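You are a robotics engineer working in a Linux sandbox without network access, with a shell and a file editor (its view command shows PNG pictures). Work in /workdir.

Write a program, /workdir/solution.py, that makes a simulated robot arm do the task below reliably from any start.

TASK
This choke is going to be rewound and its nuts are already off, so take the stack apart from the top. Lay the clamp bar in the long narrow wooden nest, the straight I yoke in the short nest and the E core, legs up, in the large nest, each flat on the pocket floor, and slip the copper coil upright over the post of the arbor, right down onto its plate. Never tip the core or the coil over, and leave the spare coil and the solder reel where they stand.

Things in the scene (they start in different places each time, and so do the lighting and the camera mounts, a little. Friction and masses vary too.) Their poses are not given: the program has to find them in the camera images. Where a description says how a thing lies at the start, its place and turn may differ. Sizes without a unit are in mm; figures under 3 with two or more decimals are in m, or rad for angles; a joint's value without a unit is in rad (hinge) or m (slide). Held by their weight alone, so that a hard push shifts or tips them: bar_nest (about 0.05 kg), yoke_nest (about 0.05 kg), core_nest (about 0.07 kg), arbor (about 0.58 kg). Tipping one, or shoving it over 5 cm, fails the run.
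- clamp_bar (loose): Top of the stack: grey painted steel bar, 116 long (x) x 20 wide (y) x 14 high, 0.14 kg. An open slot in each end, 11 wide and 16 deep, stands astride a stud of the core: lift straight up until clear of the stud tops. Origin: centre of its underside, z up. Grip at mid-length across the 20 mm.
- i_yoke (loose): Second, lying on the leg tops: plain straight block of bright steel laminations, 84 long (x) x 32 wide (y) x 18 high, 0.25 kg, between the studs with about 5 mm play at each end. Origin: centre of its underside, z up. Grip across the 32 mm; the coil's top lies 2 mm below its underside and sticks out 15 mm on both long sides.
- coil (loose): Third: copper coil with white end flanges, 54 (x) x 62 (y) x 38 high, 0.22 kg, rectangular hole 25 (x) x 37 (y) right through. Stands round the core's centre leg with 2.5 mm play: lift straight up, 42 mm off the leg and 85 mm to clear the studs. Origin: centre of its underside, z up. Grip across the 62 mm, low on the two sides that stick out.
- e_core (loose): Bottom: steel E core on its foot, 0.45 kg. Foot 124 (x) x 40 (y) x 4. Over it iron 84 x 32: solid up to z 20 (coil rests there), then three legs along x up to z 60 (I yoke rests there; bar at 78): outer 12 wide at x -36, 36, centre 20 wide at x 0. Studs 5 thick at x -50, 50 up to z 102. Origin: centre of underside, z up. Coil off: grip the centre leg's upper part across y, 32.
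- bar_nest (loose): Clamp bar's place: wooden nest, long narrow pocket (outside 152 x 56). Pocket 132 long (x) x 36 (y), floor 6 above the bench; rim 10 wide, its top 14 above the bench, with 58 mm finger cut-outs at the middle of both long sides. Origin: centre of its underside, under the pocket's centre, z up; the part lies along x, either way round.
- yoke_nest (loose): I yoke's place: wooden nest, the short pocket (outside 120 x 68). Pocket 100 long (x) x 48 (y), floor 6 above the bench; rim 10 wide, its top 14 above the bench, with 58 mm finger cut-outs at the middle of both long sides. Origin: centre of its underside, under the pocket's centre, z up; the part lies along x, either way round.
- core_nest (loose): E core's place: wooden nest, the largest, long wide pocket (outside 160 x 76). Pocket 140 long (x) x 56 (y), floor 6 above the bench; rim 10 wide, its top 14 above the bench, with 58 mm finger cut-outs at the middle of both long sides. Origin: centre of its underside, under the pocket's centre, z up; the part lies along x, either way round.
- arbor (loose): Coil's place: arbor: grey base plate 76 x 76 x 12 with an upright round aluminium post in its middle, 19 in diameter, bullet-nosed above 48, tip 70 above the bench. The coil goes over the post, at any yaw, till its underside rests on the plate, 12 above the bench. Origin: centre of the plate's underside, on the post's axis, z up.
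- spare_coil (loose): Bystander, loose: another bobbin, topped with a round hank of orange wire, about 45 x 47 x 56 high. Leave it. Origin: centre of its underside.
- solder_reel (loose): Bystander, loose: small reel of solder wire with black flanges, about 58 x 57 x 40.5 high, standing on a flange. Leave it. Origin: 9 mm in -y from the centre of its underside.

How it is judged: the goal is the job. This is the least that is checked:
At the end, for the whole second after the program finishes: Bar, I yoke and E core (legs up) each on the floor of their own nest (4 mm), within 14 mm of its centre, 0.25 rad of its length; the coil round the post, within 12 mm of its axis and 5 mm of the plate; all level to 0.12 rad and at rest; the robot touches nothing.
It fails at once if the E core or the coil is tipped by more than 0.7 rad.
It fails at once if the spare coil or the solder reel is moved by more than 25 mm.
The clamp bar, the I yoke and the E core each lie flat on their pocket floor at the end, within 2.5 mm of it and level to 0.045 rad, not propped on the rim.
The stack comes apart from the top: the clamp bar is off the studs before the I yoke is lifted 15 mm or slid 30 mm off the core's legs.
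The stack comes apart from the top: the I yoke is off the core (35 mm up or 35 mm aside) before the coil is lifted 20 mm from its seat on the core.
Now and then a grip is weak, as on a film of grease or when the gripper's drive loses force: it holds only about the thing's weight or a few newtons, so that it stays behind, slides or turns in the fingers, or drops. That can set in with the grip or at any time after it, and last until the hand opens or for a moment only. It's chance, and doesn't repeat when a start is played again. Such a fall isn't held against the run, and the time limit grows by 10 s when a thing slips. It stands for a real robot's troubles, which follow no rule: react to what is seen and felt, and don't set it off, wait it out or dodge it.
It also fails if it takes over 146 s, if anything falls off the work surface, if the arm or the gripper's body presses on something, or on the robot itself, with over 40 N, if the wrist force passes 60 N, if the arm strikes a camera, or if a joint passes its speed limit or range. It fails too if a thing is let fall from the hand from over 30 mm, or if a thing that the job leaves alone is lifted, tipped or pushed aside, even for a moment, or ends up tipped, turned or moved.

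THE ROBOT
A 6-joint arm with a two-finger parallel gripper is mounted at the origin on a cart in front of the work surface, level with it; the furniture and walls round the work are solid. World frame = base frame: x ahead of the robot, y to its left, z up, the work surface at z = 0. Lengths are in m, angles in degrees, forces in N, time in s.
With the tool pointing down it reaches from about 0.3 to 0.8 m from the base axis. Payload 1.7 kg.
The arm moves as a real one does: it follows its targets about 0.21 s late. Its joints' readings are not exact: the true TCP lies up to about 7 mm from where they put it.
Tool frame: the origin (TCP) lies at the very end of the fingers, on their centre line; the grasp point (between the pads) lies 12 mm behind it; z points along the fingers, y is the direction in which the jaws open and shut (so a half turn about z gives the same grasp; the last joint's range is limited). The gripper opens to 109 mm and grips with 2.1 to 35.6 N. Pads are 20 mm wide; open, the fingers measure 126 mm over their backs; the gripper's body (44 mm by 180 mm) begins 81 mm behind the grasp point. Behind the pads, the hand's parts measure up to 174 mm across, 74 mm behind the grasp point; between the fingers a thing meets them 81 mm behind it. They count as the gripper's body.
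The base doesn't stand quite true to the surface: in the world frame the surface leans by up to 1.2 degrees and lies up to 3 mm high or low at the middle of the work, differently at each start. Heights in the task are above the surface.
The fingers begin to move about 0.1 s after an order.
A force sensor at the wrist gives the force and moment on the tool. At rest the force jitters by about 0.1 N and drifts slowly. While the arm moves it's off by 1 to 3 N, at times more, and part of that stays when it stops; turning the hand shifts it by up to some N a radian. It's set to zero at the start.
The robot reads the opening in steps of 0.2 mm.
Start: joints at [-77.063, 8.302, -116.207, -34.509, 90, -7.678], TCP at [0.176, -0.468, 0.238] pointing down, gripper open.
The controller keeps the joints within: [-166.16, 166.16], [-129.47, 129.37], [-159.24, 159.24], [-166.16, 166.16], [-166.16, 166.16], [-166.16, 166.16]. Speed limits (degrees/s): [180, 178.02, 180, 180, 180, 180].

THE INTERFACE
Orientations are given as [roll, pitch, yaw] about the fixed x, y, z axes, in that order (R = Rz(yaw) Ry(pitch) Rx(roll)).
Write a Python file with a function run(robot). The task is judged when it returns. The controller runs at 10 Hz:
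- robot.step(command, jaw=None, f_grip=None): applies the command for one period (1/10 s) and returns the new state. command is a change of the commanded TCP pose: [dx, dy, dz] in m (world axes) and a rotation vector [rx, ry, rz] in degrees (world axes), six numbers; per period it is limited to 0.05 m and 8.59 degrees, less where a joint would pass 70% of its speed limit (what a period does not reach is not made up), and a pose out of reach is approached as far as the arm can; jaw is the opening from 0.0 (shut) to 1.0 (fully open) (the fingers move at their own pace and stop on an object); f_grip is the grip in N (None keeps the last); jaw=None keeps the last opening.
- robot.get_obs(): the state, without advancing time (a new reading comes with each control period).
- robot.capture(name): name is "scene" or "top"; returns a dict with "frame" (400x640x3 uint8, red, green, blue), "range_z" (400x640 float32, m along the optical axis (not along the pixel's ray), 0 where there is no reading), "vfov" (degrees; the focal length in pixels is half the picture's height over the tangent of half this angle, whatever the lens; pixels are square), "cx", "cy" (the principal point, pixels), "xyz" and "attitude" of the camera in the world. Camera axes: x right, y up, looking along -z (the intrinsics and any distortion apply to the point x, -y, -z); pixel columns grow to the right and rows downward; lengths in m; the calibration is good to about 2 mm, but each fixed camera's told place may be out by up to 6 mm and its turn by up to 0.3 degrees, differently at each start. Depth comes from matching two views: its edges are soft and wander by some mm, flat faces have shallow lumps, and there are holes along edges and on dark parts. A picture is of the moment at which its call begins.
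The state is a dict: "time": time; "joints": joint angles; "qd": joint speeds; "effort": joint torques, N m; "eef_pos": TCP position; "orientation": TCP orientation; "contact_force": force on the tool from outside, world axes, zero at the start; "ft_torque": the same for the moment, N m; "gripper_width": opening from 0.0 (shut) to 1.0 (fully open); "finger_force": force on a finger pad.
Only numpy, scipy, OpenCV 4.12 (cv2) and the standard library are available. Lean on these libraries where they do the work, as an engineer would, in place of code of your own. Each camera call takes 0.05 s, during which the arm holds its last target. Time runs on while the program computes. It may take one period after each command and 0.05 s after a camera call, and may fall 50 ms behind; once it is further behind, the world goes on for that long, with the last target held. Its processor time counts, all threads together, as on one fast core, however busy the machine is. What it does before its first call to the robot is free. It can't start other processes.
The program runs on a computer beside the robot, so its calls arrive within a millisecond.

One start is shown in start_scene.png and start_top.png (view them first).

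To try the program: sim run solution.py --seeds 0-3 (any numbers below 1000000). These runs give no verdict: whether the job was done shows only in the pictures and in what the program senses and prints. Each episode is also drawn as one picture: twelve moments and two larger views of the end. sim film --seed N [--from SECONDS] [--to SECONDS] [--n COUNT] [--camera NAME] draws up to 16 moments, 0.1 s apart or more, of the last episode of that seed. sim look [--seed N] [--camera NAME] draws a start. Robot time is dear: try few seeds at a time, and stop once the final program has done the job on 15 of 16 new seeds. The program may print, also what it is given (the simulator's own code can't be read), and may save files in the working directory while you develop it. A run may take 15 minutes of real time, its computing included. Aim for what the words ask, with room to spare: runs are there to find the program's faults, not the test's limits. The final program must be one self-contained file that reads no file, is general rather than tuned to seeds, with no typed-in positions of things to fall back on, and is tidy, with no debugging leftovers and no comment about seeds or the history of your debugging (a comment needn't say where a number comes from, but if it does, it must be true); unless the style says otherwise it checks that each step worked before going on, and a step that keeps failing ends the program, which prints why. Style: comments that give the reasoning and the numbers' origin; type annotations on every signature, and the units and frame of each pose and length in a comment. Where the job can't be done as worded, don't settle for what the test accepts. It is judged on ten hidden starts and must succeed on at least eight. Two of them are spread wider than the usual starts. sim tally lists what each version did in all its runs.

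View /workdir/start_scene.png

View /workdir/start_top.png

```bash
cd /workdir; ls -la; sim --help; sim run --help; sim look --help; sim film --help; nproc; python3 -c "import matplotlib; print('mpl')"
```

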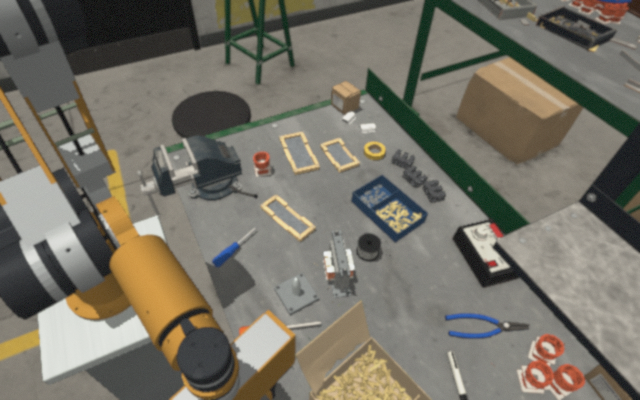

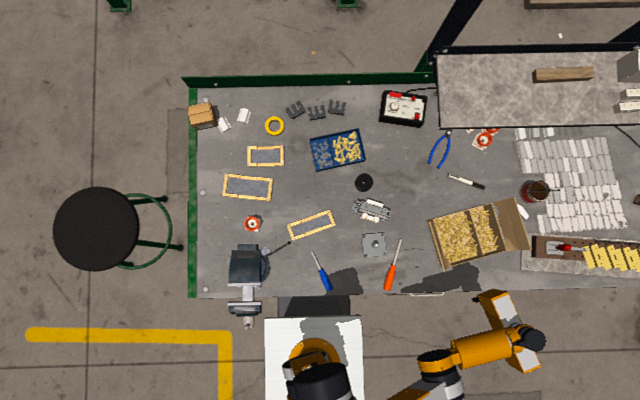

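```text
total 828
drwxr-xr-x  3 agent agent   4096 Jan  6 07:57 .
drwxr-xr-x 23 root  root    4096 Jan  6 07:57 ..
drwxr-xr-x  2 agent agent   4096 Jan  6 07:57 pics
-rw-r--r--  1 agent agent 399553 Jan  1  1970 start_scene.png
-rw-r--r--  1 agent agent 432763 Jan  1  1970 start_top.png
usage: sim [-h] {run,look,film,tally} ...

positional arguments:
  {run,look,film,tally}

options:
  -h, --help            show this help message and exit
usage: sim run [-h] [--seeds SEEDS] [--film] program

positional arguments:
  program

options:
  -h, --help     show this help message and exit
  --seeds SEEDS
  --film
usage: sim look [-h] [--seed SEED] [--camera CAMERA]

options:
  -h, --help       show this help message and exit
  --seed SEED
  --camera CAMERA
usage: sim film [-h] [--seed SEED] [--from START] [--to STOP] [--n N]
                [--camera CAMERA]

options:
  -h, --help       show this help message and exit
  --seed SEED
  --from START
  --to STOP
  --n N
  --camera CAMERA
4
Traceback (most recent call last):
  File "<string>", line 1, in <module>
    import matplotlib; print('mpl')
    ^^^^^^^^^^^^^^^^^
ModuleNotFoundError: No module named 'matplotlib'
```

```bash
cd /workdir; mkdir -p d; cat > cap.py <<'E'
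import numpy as np, pickle, time, os
def run(robot):
    o=robot.get_obs(); print(o)
    D={'obs':o,'top':[],'scene':[]}
    for i in range(4):
        for n in ('top','scene'):
            D[n].append(robot.capture(n))
    for n in ('top','scene'):
        print({k:v for k,v in D[n][0].items() if k not in('frame','range_z')})
    k=len(os.listdir('d'))
    pickle.dump(D,open(f'd/c{k}.pkl','wb'))
E
time sim run cap.py --seeds 0-3; ls d pics; sim tally
```

```text
seed 0: ran (2.01 s, 0.31 s of it while the program computed)
  peaks (forces smoothed over 0.04 s; joint_speed as a share of its limit): {'wrist_N': 0.08, 'joint_speed': 0.0}
  printed:
    {'time': 0.0, 'joints': array([ -77.06322919,    8.34198777, -116.25739215,  -34.48774128,
             90.00052767,   -7.67904941]), 'qd': array([ 0.03378666, -0.01170794, -0.07904733, -0.08404038, -0.07011028,
            0.00816495]), 'effort': array([-6.99180583e-02, -1.71946188e+01,  1.72522422e+01, -3.19933972e+00,
           -1.13427921e-02,  1.03780842e-02]), 'eef_pos': array([ 0.17596077, -0.46754713,  0.23768099]), 'orientation': array([-1.79984559e+02,  1.10566971e-01, -6.93841654e+01]), 'contact_force': array([0., 0., 0.]), 'ft_torque': array([-4.91877605e-05, -6.92087504e-04,  4.18650929e-04]), 'finger_force': 0.0, 'gripper_width': 1.0002574002574003}
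    {'vfov': 51.330249213073486, 'cx': 319.0172825549645, 'cy': 201.67645425589842, 'xyz': array([ 0.40284948, -0.02103379,  1.3865962 ]), 'attitude': array([  5.66751552,   0.53315496, -89.84736195])}
    {'vfov': 51.23354919971615, 'cx': 310.59536506486955, 'cy': 197.42044576419326, 'xyz': array([ 0.19698373, -0.63300799,  0.84362294]), 'attitude': array([ 41.16387396,   1.6407779 , -29.20657378])}
seed 1: ran (1.94 s, 0.24 s of it while the program computed)
  peaks (forces smoothed over 0.04 s; joint_speed as a share of its limit): {'wrist_N': 0.02, 'joint_speed': 0.0}
  printed:
    {'time': 0.0, 'joints': array([ -77.06317338,    8.34300336, -116.2595381 ,  -34.48844545,
             90.00004399,   -7.67729274]), 'qd': array([-0.00786727,  0.01458786, -0.05739063,  0.01941488,  0.05760647,
            0.03972852]), 'effort': array([  0.30706446, -17.40977476,  12.97233982,  -3.18950946,
             0.0321732 ,   0.0242579 ]), 'eef_pos': array([ 0.17595659, -0.46753527,  0.23765813]), 'orientation': array([-1.79984714e+02,  1.13067402e-01, -6.93858656e+01]), 'contact_force': array([0., 0., 0.]), 'ft_torque': array([0.00802169, 0.00534748, 0.00302266]), 'finger_force': 0.0, 'gripper_width': 1.0002574002574003}
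    {'vfov': 51.330249213073486, 'cx': 319.0172825549645, 'cy': 201.67645425589842, 'xyz': array([ 0.42500074, -0.01477807,  1.3809397 ]), 'attitude': array([  3.33401945,  -0.37871987, -91.09836659])}
    {'vfov': 51.23354919971615, 'cx': 310.59536506486955, 'cy': 197.42044576419326, 'xyz': array([ 0.22698988, -0.60426115,  0.85573856]), 'attitude': array([ 40.54320202,   0.92545796, -29.30685934])}
seed 2: ran (1.87 s, 0.17 s of it while the program computed)
  peaks (forces smoothed over 0.04 s; joint_speed as a share of its limit): {'wrist_N': 0.08, 'joint_speed': 0.0}
  printed:
    {'time': 0.0, 'joints': array([ -77.06151281,    8.34230751, -116.25787903,  -34.48780675,
             90.00012029,   -7.67677069]), 'qd': array([-0.0313685 , -0.03762172,  0.04817509,  0.00819824,  0.03643561,
           -0.06927606]), 'effort': array([-1.60615219e-01, -2.41183410e+01,  1.72609562e+01, -3.20197840e+00,
           -1.24561736e-02, -1.88493441e-02]), 'eef_pos': array([ 0.17597249, -0.46753906,  0.2376747 ]), 'orientation': array([-1.79984869e+02,  1.11356511e-01, -6.93847275e+01]), 'contact_force': array([0., 0., 0.]), 'ft_torque': array([-0.00012314,  0.00116538,  0.0008788 ]), 'finger_force': 0.0, 'gripper_width': 1.0002574002574003}
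    {'vfov': 51.330249213073486, 'cx': 319.0172825549645, 'cy': 201.67645425589842, 'xyz': array([ 0.38346419, -0.04334616,  1.40694064]), 'attitude': array([  5.6773528 ,   1.12316127, -91.67922733])}
    {'vfov': 51.23354919971615, 'cx': 310.59536506486955, 'cy': 197.42044576419326, 'xyz': array([ 0.18902759, -0.63568853,  0.8459794 ]), 'attitude': array([ 41.20261709,   0.05295285, -28.56008462])}
seed 3: ran (2.18 s, 0.48 s of it while the program computed)
  peaks (forces smoothed over 0.04 s; joint_speed as a share of its limit): {'wrist_N': 0.08, 'joint_speed': 0.0}
  printed:
    {'time': 0.0, 'joints': array([ -77.06186501,    8.34271577, -116.2583433 ,  -34.48794494,
             90.00225049,   -7.67764503]), 'qd': array([-0.02051979,  0.03356459,  0.01798913, -0.00121647, -0.01772584,
           -0.02721826]), 'effort': array([-3.62210433e-01, -2.44974924e+01,  1.71537978e+01, -3.16232517e+00,
           -1.16403366e-02, -3.80100867e-03]), 'eef_pos': array([ 0.17597711, -0.46753549,  0.23766807]), 'orientation': array([-1.79982658e+02,  1.11799436e-01, -6.93842053e+01]), 'contact_force': array([0., 0., 0.]), 'ft_torque': array([-0.00631503,  0.00098911,  0.00481411]), 'finger_force': 0.0, 'gripper_width': 1.0002574002574003}
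    {'vfov': 51.330249213073486, 'cx': 319.0172825549645, 'cy': 201.67645425589842, 'xyz': array([ 0.37586003, -0.03230509,  1.39804203]), 'attitude': array([  5.84598879,   0.54794344, -90.70799186])}
    {'vfov': 51.23354919971615, 'cx': 310.59536506486955, 'cy': 197.42044576419326, 'xyz': array([ 0.18462709, -0.61712069,  0.84810567]), 'attitude': array([ 41.81412511,  -1.91678623, -26.4263    ])}
4 run
d:
c0.pkl
c1.pkl
c2.pkl
c3.pkl

pics:
version 1, cap.py: 4 runs, on seeds 0-3; peak wrist force 0 N, highest fall 0 mm, largest shift of a thing to be left alone 0 mm
The program as it stands hasn't run.

real	1m8.876s
user	0m0.030s
sys	0m0.006s
```

```bash
cd /workdir; cat > v.py <<'E'
import numpy as np, pickle, cv2, sys
from scipy.spatial.transform import Rotation as Rot
def cloud(c,z=None):
    z=c['range_z'] if z is None else z
    f=200/np.tan(np.radians(c['vfov']/2)); v,u=np.mgrid[:400,:640]
    P=np.stack([(u-c['cx'])/f*z,-(v-c['cy'])/f*z,-z],-1)
    R=Rot.from_euler('xyz',c['attitude'],degrees=True).as_matrix()
    return P@R.T+c['xyz']
def proj(c,P):
    R=Rot.from_euler('xyz',c['attitude'],degrees=True).as_matrix()
    q=(P-c['xyz'])@R; f=200/np.tan(np.radians(c['vfov']/2))
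    return np.stack([c['cx']+f*q[...,0]/-q[...,2], c['cy']-f*q[...,1]/-q[...,2]],-1)
if __name__=='__main__':
  for k in range(4):
    D=pickle.load(open(f'd/c{k}.pkl','rb'))
    rows=[]
    for n,(x0,x1,y0,y1) in (('top',(200,440,110,290)),('scene',(220,460,130,310))):
        c=D[n][0]
        Z=np.stack([a['range_z'] for a in D[n]]); F=np.stack([a['frame'] for a in D[n]]).astype(float)
        ok=(Z>0).all(0)
        print(n,'temporal std',np.median(Z.std(0)[y0:y1,x0:x1][ok[y0:y1,x0:x1]]),F.std(0).mean())
        P=cloud(c); h=P[...,2]
        im=cv2.applyColorMap(np.clip((h+.015)/.12*255,0,255).astype(np.uint8),cv2.COLORMAP_TURBO); im[c['range_z']==0]=0
        rows.append(np.hstack([cv2.resize(a[y0:y1,x0:x1],None,fx=4,fy=4,interpolation=cv2.INTER_NEAREST) for a in (c['frame'][...,::-1],im)]))
    cv2.imwrite(f'd/v{k}.png',np.vstack(rows))
E
python3 v.py
```

View /workdir/d/v0.png

View /workdir/d/v2.png

```text
top temporal std 0.0026329055 1.6623223091290005
scene temporal std 0.0020419937 1.211474177359944
top temporal std 0.0027172952 1.6550155913930176
scene temporal std 0.0019919772 1.2523717127251504
top temporal std 0.0026666096 1.6718695339325897
scene temporal std 0.002043306 1.2720203280366558
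top temporal std 0.0025801328 1.6463432899032013
scene temporal std 0.001984001 1.1532356078896773
```

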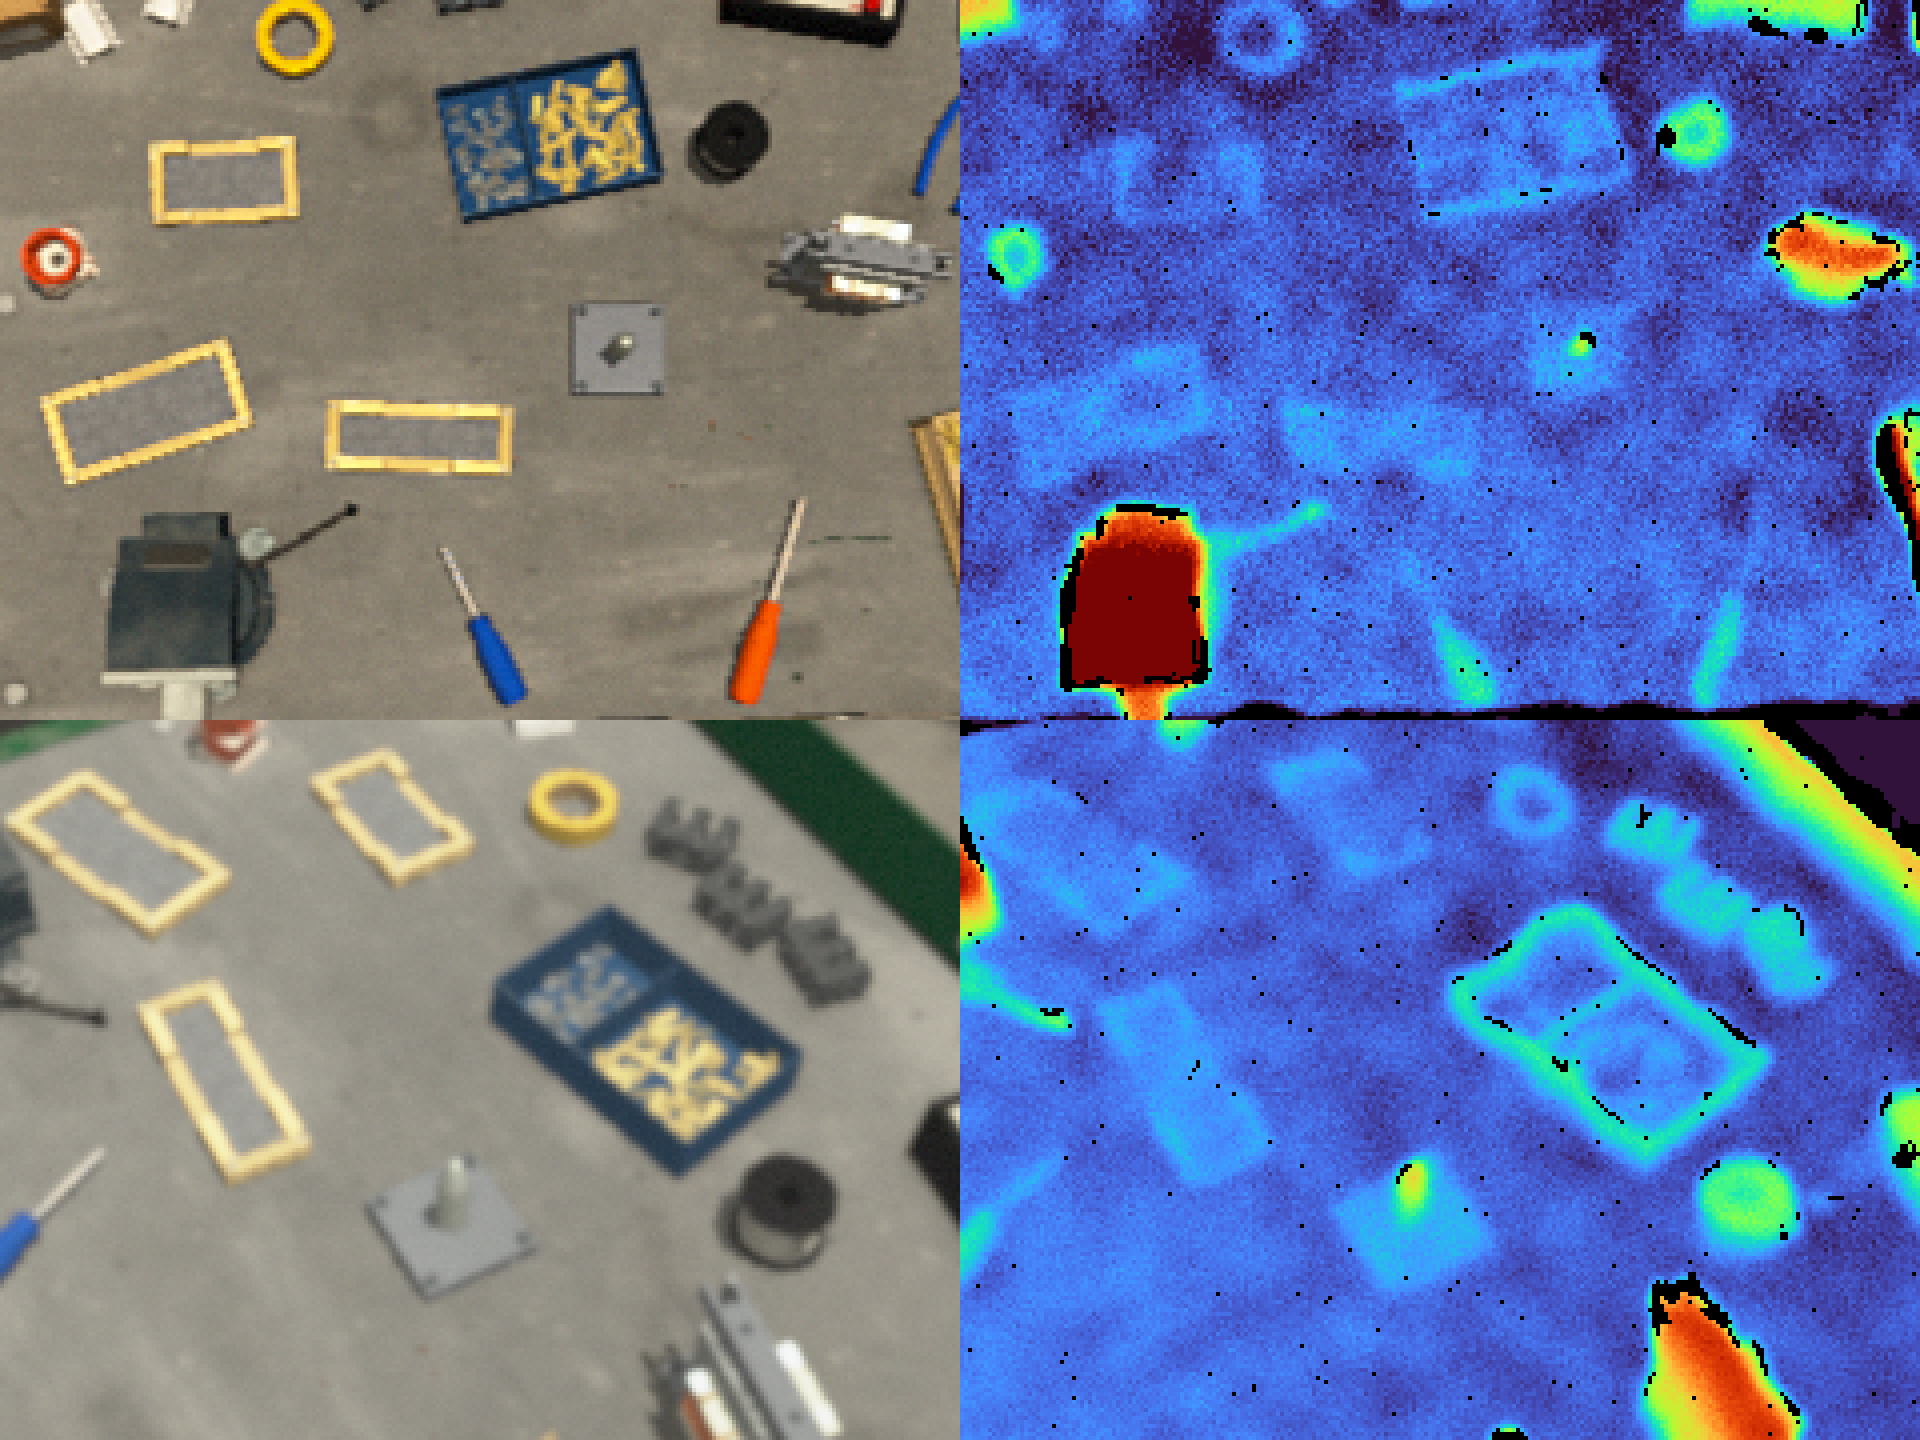

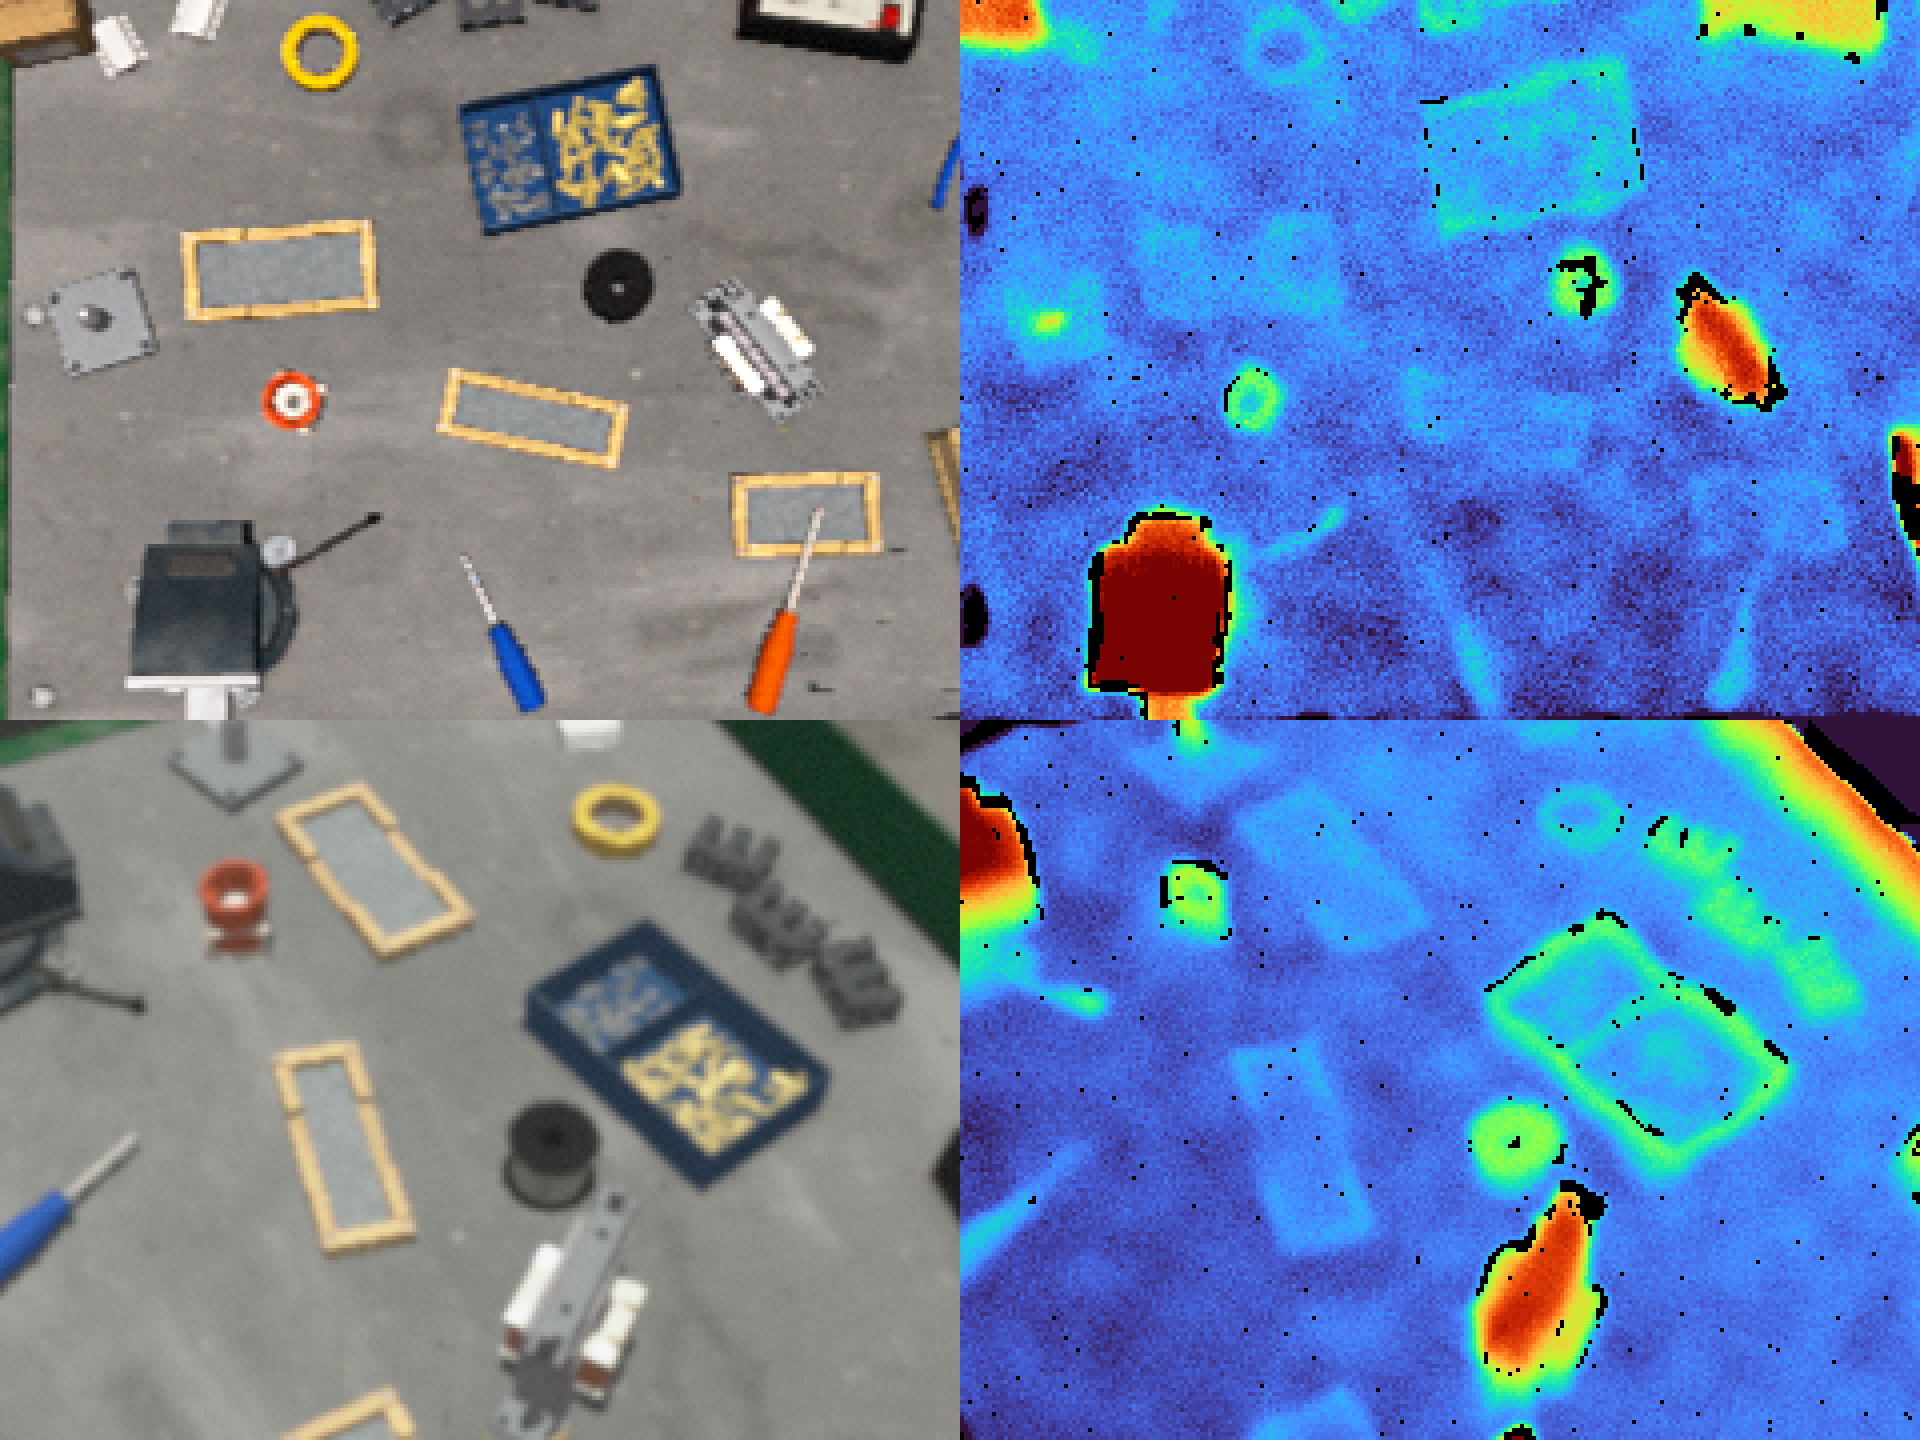

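```bash
cd /workdir; cat > cap2.py <<'E'
import numpy as np, pickle, os
from scipy.spatial.transform import Rotation as Rot
def run(robot):
    o=robot.get_obs(); log=[]; shots=[]
    st={'p':o['eef_pos'].copy(),'R':Rot.from_euler('xyz',o['orientation'],degrees=True)}
    def go(p,yaw,jaw):
        R=Rot.from_euler('xyz',[180,0,yaw],degrees=True); p=np.array(p); p0=st['p'].copy(); rv=(R*st['R'].inv()).as_rotvec(degrees=True)
        n=int(max(np.linalg.norm(p-p0)/.022,np.linalg.norm(rv)/4.5,4)); s=np.linspace(0,1,n+1); s=s*s*(3-2*s)
        for i,d in enumerate(np.diff(s)):
            o=robot.step(np.r_[(p-p0)*d,rv*d],jaw=jaw); o['cmd']=p0+(p-p0)*s[i+1]; log.append(o)
        st['p']=p; st['R']=R
        for i in range(10): o=robot.step(np.zeros(6)); o['cmd']=p; log.append(o)
        shots.append({'obs':o,'top':robot.capture('top'),'scene':robot.capture('scene')})
        print(p,yaw,np.round((o['eef_pos']-p)*1e3,2),o['orientation'].round(2),o['joints'].round(1),o['contact_force'].round(2),o['ft_torque'].round(3),o['gripper_width'])
    shots.append({'obs':o,'top':robot.capture('top'),'scene':robot.capture('scene')})
    go([.4,-.25,.22],-90,1)
    go([.45,-.15,.14],-90,.5)
    go([.45,0,.12],-45,0)
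    go([.45,0.05,.05],-90,.3)
    go([.45,0.05,.05],0,.3)
    go([.45,0.05,.15],90,1)
    go([.5,0.25,.12],90,.3)
    go([.62,0.15,.08],0,0)
    go([.6,-0.2,.16],0,1)
    pickle.dump((shots,log),open(f'd/h{len(os.listdir("d"))}.pkl','wb'))
E
time sim run cap2.py --seeds 0; ls d pics; for s in 4 5 6 7 8 9 10 11 12; do sim look --seed $s --camera top; done
```

```text
seed 0: ran (23.58 s, 0.08 s of it while the program computed)
  peaks (forces smoothed over 0.04 s; joint_speed as a share of its limit): {'wrist_N': 2.08, 'joint_speed': 0.39}
  printed:
    [ 0.4  -0.25  0.22] -90 [ 0.06 -0.44  0.8 ] [ 1.7998e+02 -1.1000e-01 -9.0010e+01] [ -40.1    6.1 -123.2  -39.4   89.9   49.9] [ 0.68 -0.2  -0.18] [ 0.006 -0.023 -0.006] 1.0002574002574003
    [ 0.45 -0.15  0.14] -90 [ 0.14 -0.55  0.92] [ 1.7999e+02 -1.3000e-01 -9.0010e+01] [ -26.5   18.4 -130.1  -58.5   89.9   63.5] [ 0.73 -0.21  0.03] [ 0.004 -0.02   0.004] 0.5001287001287001
    [0.45 0.   0.12] -45 [ 0.11 -0.46  0.82] [ 1.7999e+02 -1.1000e-01 -4.5010e+01] [  -8.6   19.7 -136.1  -65.9   89.9   36.4] [-1.2   0.02 -0.19] [0.008 0.039 0.002] 0.003732303732303732
    [0.45 0.05 0.05] -90 [-0.03 -0.41  0.83] [ 1.7999e+02 -1.0000e-01 -9.0000e+01] [  -2.1   35.6 -137.7  -83.2   89.9   87.9] [ 0.92 -1.8   1.39] [-0.264  0.004  0.038] 0.30045045045045043
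    [0.45 0.05 0.05] 0 [-0.02  0.06  0.7 ] [ 1.7998e+02 -9.0000e-02  6.0000e-02] [  -2.1   35.7 -137.8  -83.5   90.    -2.2] [-3.06 -1.27  0.1 ] [-0.037  0.093  0.024] 0.30045045045045043
    [0.45 0.05 0.15] 90 [ 0.09 -0.45  0.78] [ 1.7999e+02 -1.1000e-01  9.0000e+01] [  -2.3   14.1 -133.4  -57.6   90.1  -92.3] [-2.02 -4.84 -0.22] [-0.151  0.071  0.051] 1.0002574002574003
    [0.5  0.25 0.12] 90 [ 0.1  -0.45  0.85] [ 1.7999e+02 -1.2000e-01  9.0000e+01] [  19.6   30.3 -114.2  -54.6   90.1  -70.4] [-2.27 -4.98 -0.03] [-0.162  0.078  0.05 ] 0.30045045045045043
    [0.62 0.15 0.08] 0 [ 0.09 -0.42  0.81] [ 1.7999e+02 -1.1000e-01  0.0000e+00] [  7.6  43.6 -97.8 -51.5  90.    7.6] [-2.87 -1.05 -0.44] [-0.024  0.098  0.022] 0.003732303732303732
    [ 0.6  -0.2   0.16] 0 [ 0.27 -0.47  1.82] [179.95  -0.19   0.  ] [-24.5  33.7 -95.8 -39.7  90.  -24.5] [-2.85 -0.86 -0.15] [-0.027  0.095  0.013] 1.0002574002574003
seed 0 drawn, picture: /workdir/pics/film_5_0.png
1 run
d:
c0.pkl
c1.pkl
c2.pkl
c3.pkl
h8.pkl
v0.png
v1.png
v2.png
v3.png

pics:
film_5_0.png
picture: /workdir/pics/look_1.png
picture: /workdir/pics/look_2.png
picture: /workdir/pics/look_3.png
picture: /workdir/pics/look_4.png
picture: /workdir/pics/look_5.png
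picture: /workdir/pics/look_6.png
picture: /workdir/pics/look_7.png
picture: /workdir/pics/look_8.png
picture: /workdir/pics/look_9.png

real	0m33.073s
user	0m0.025s
sys	0m0.010s
```

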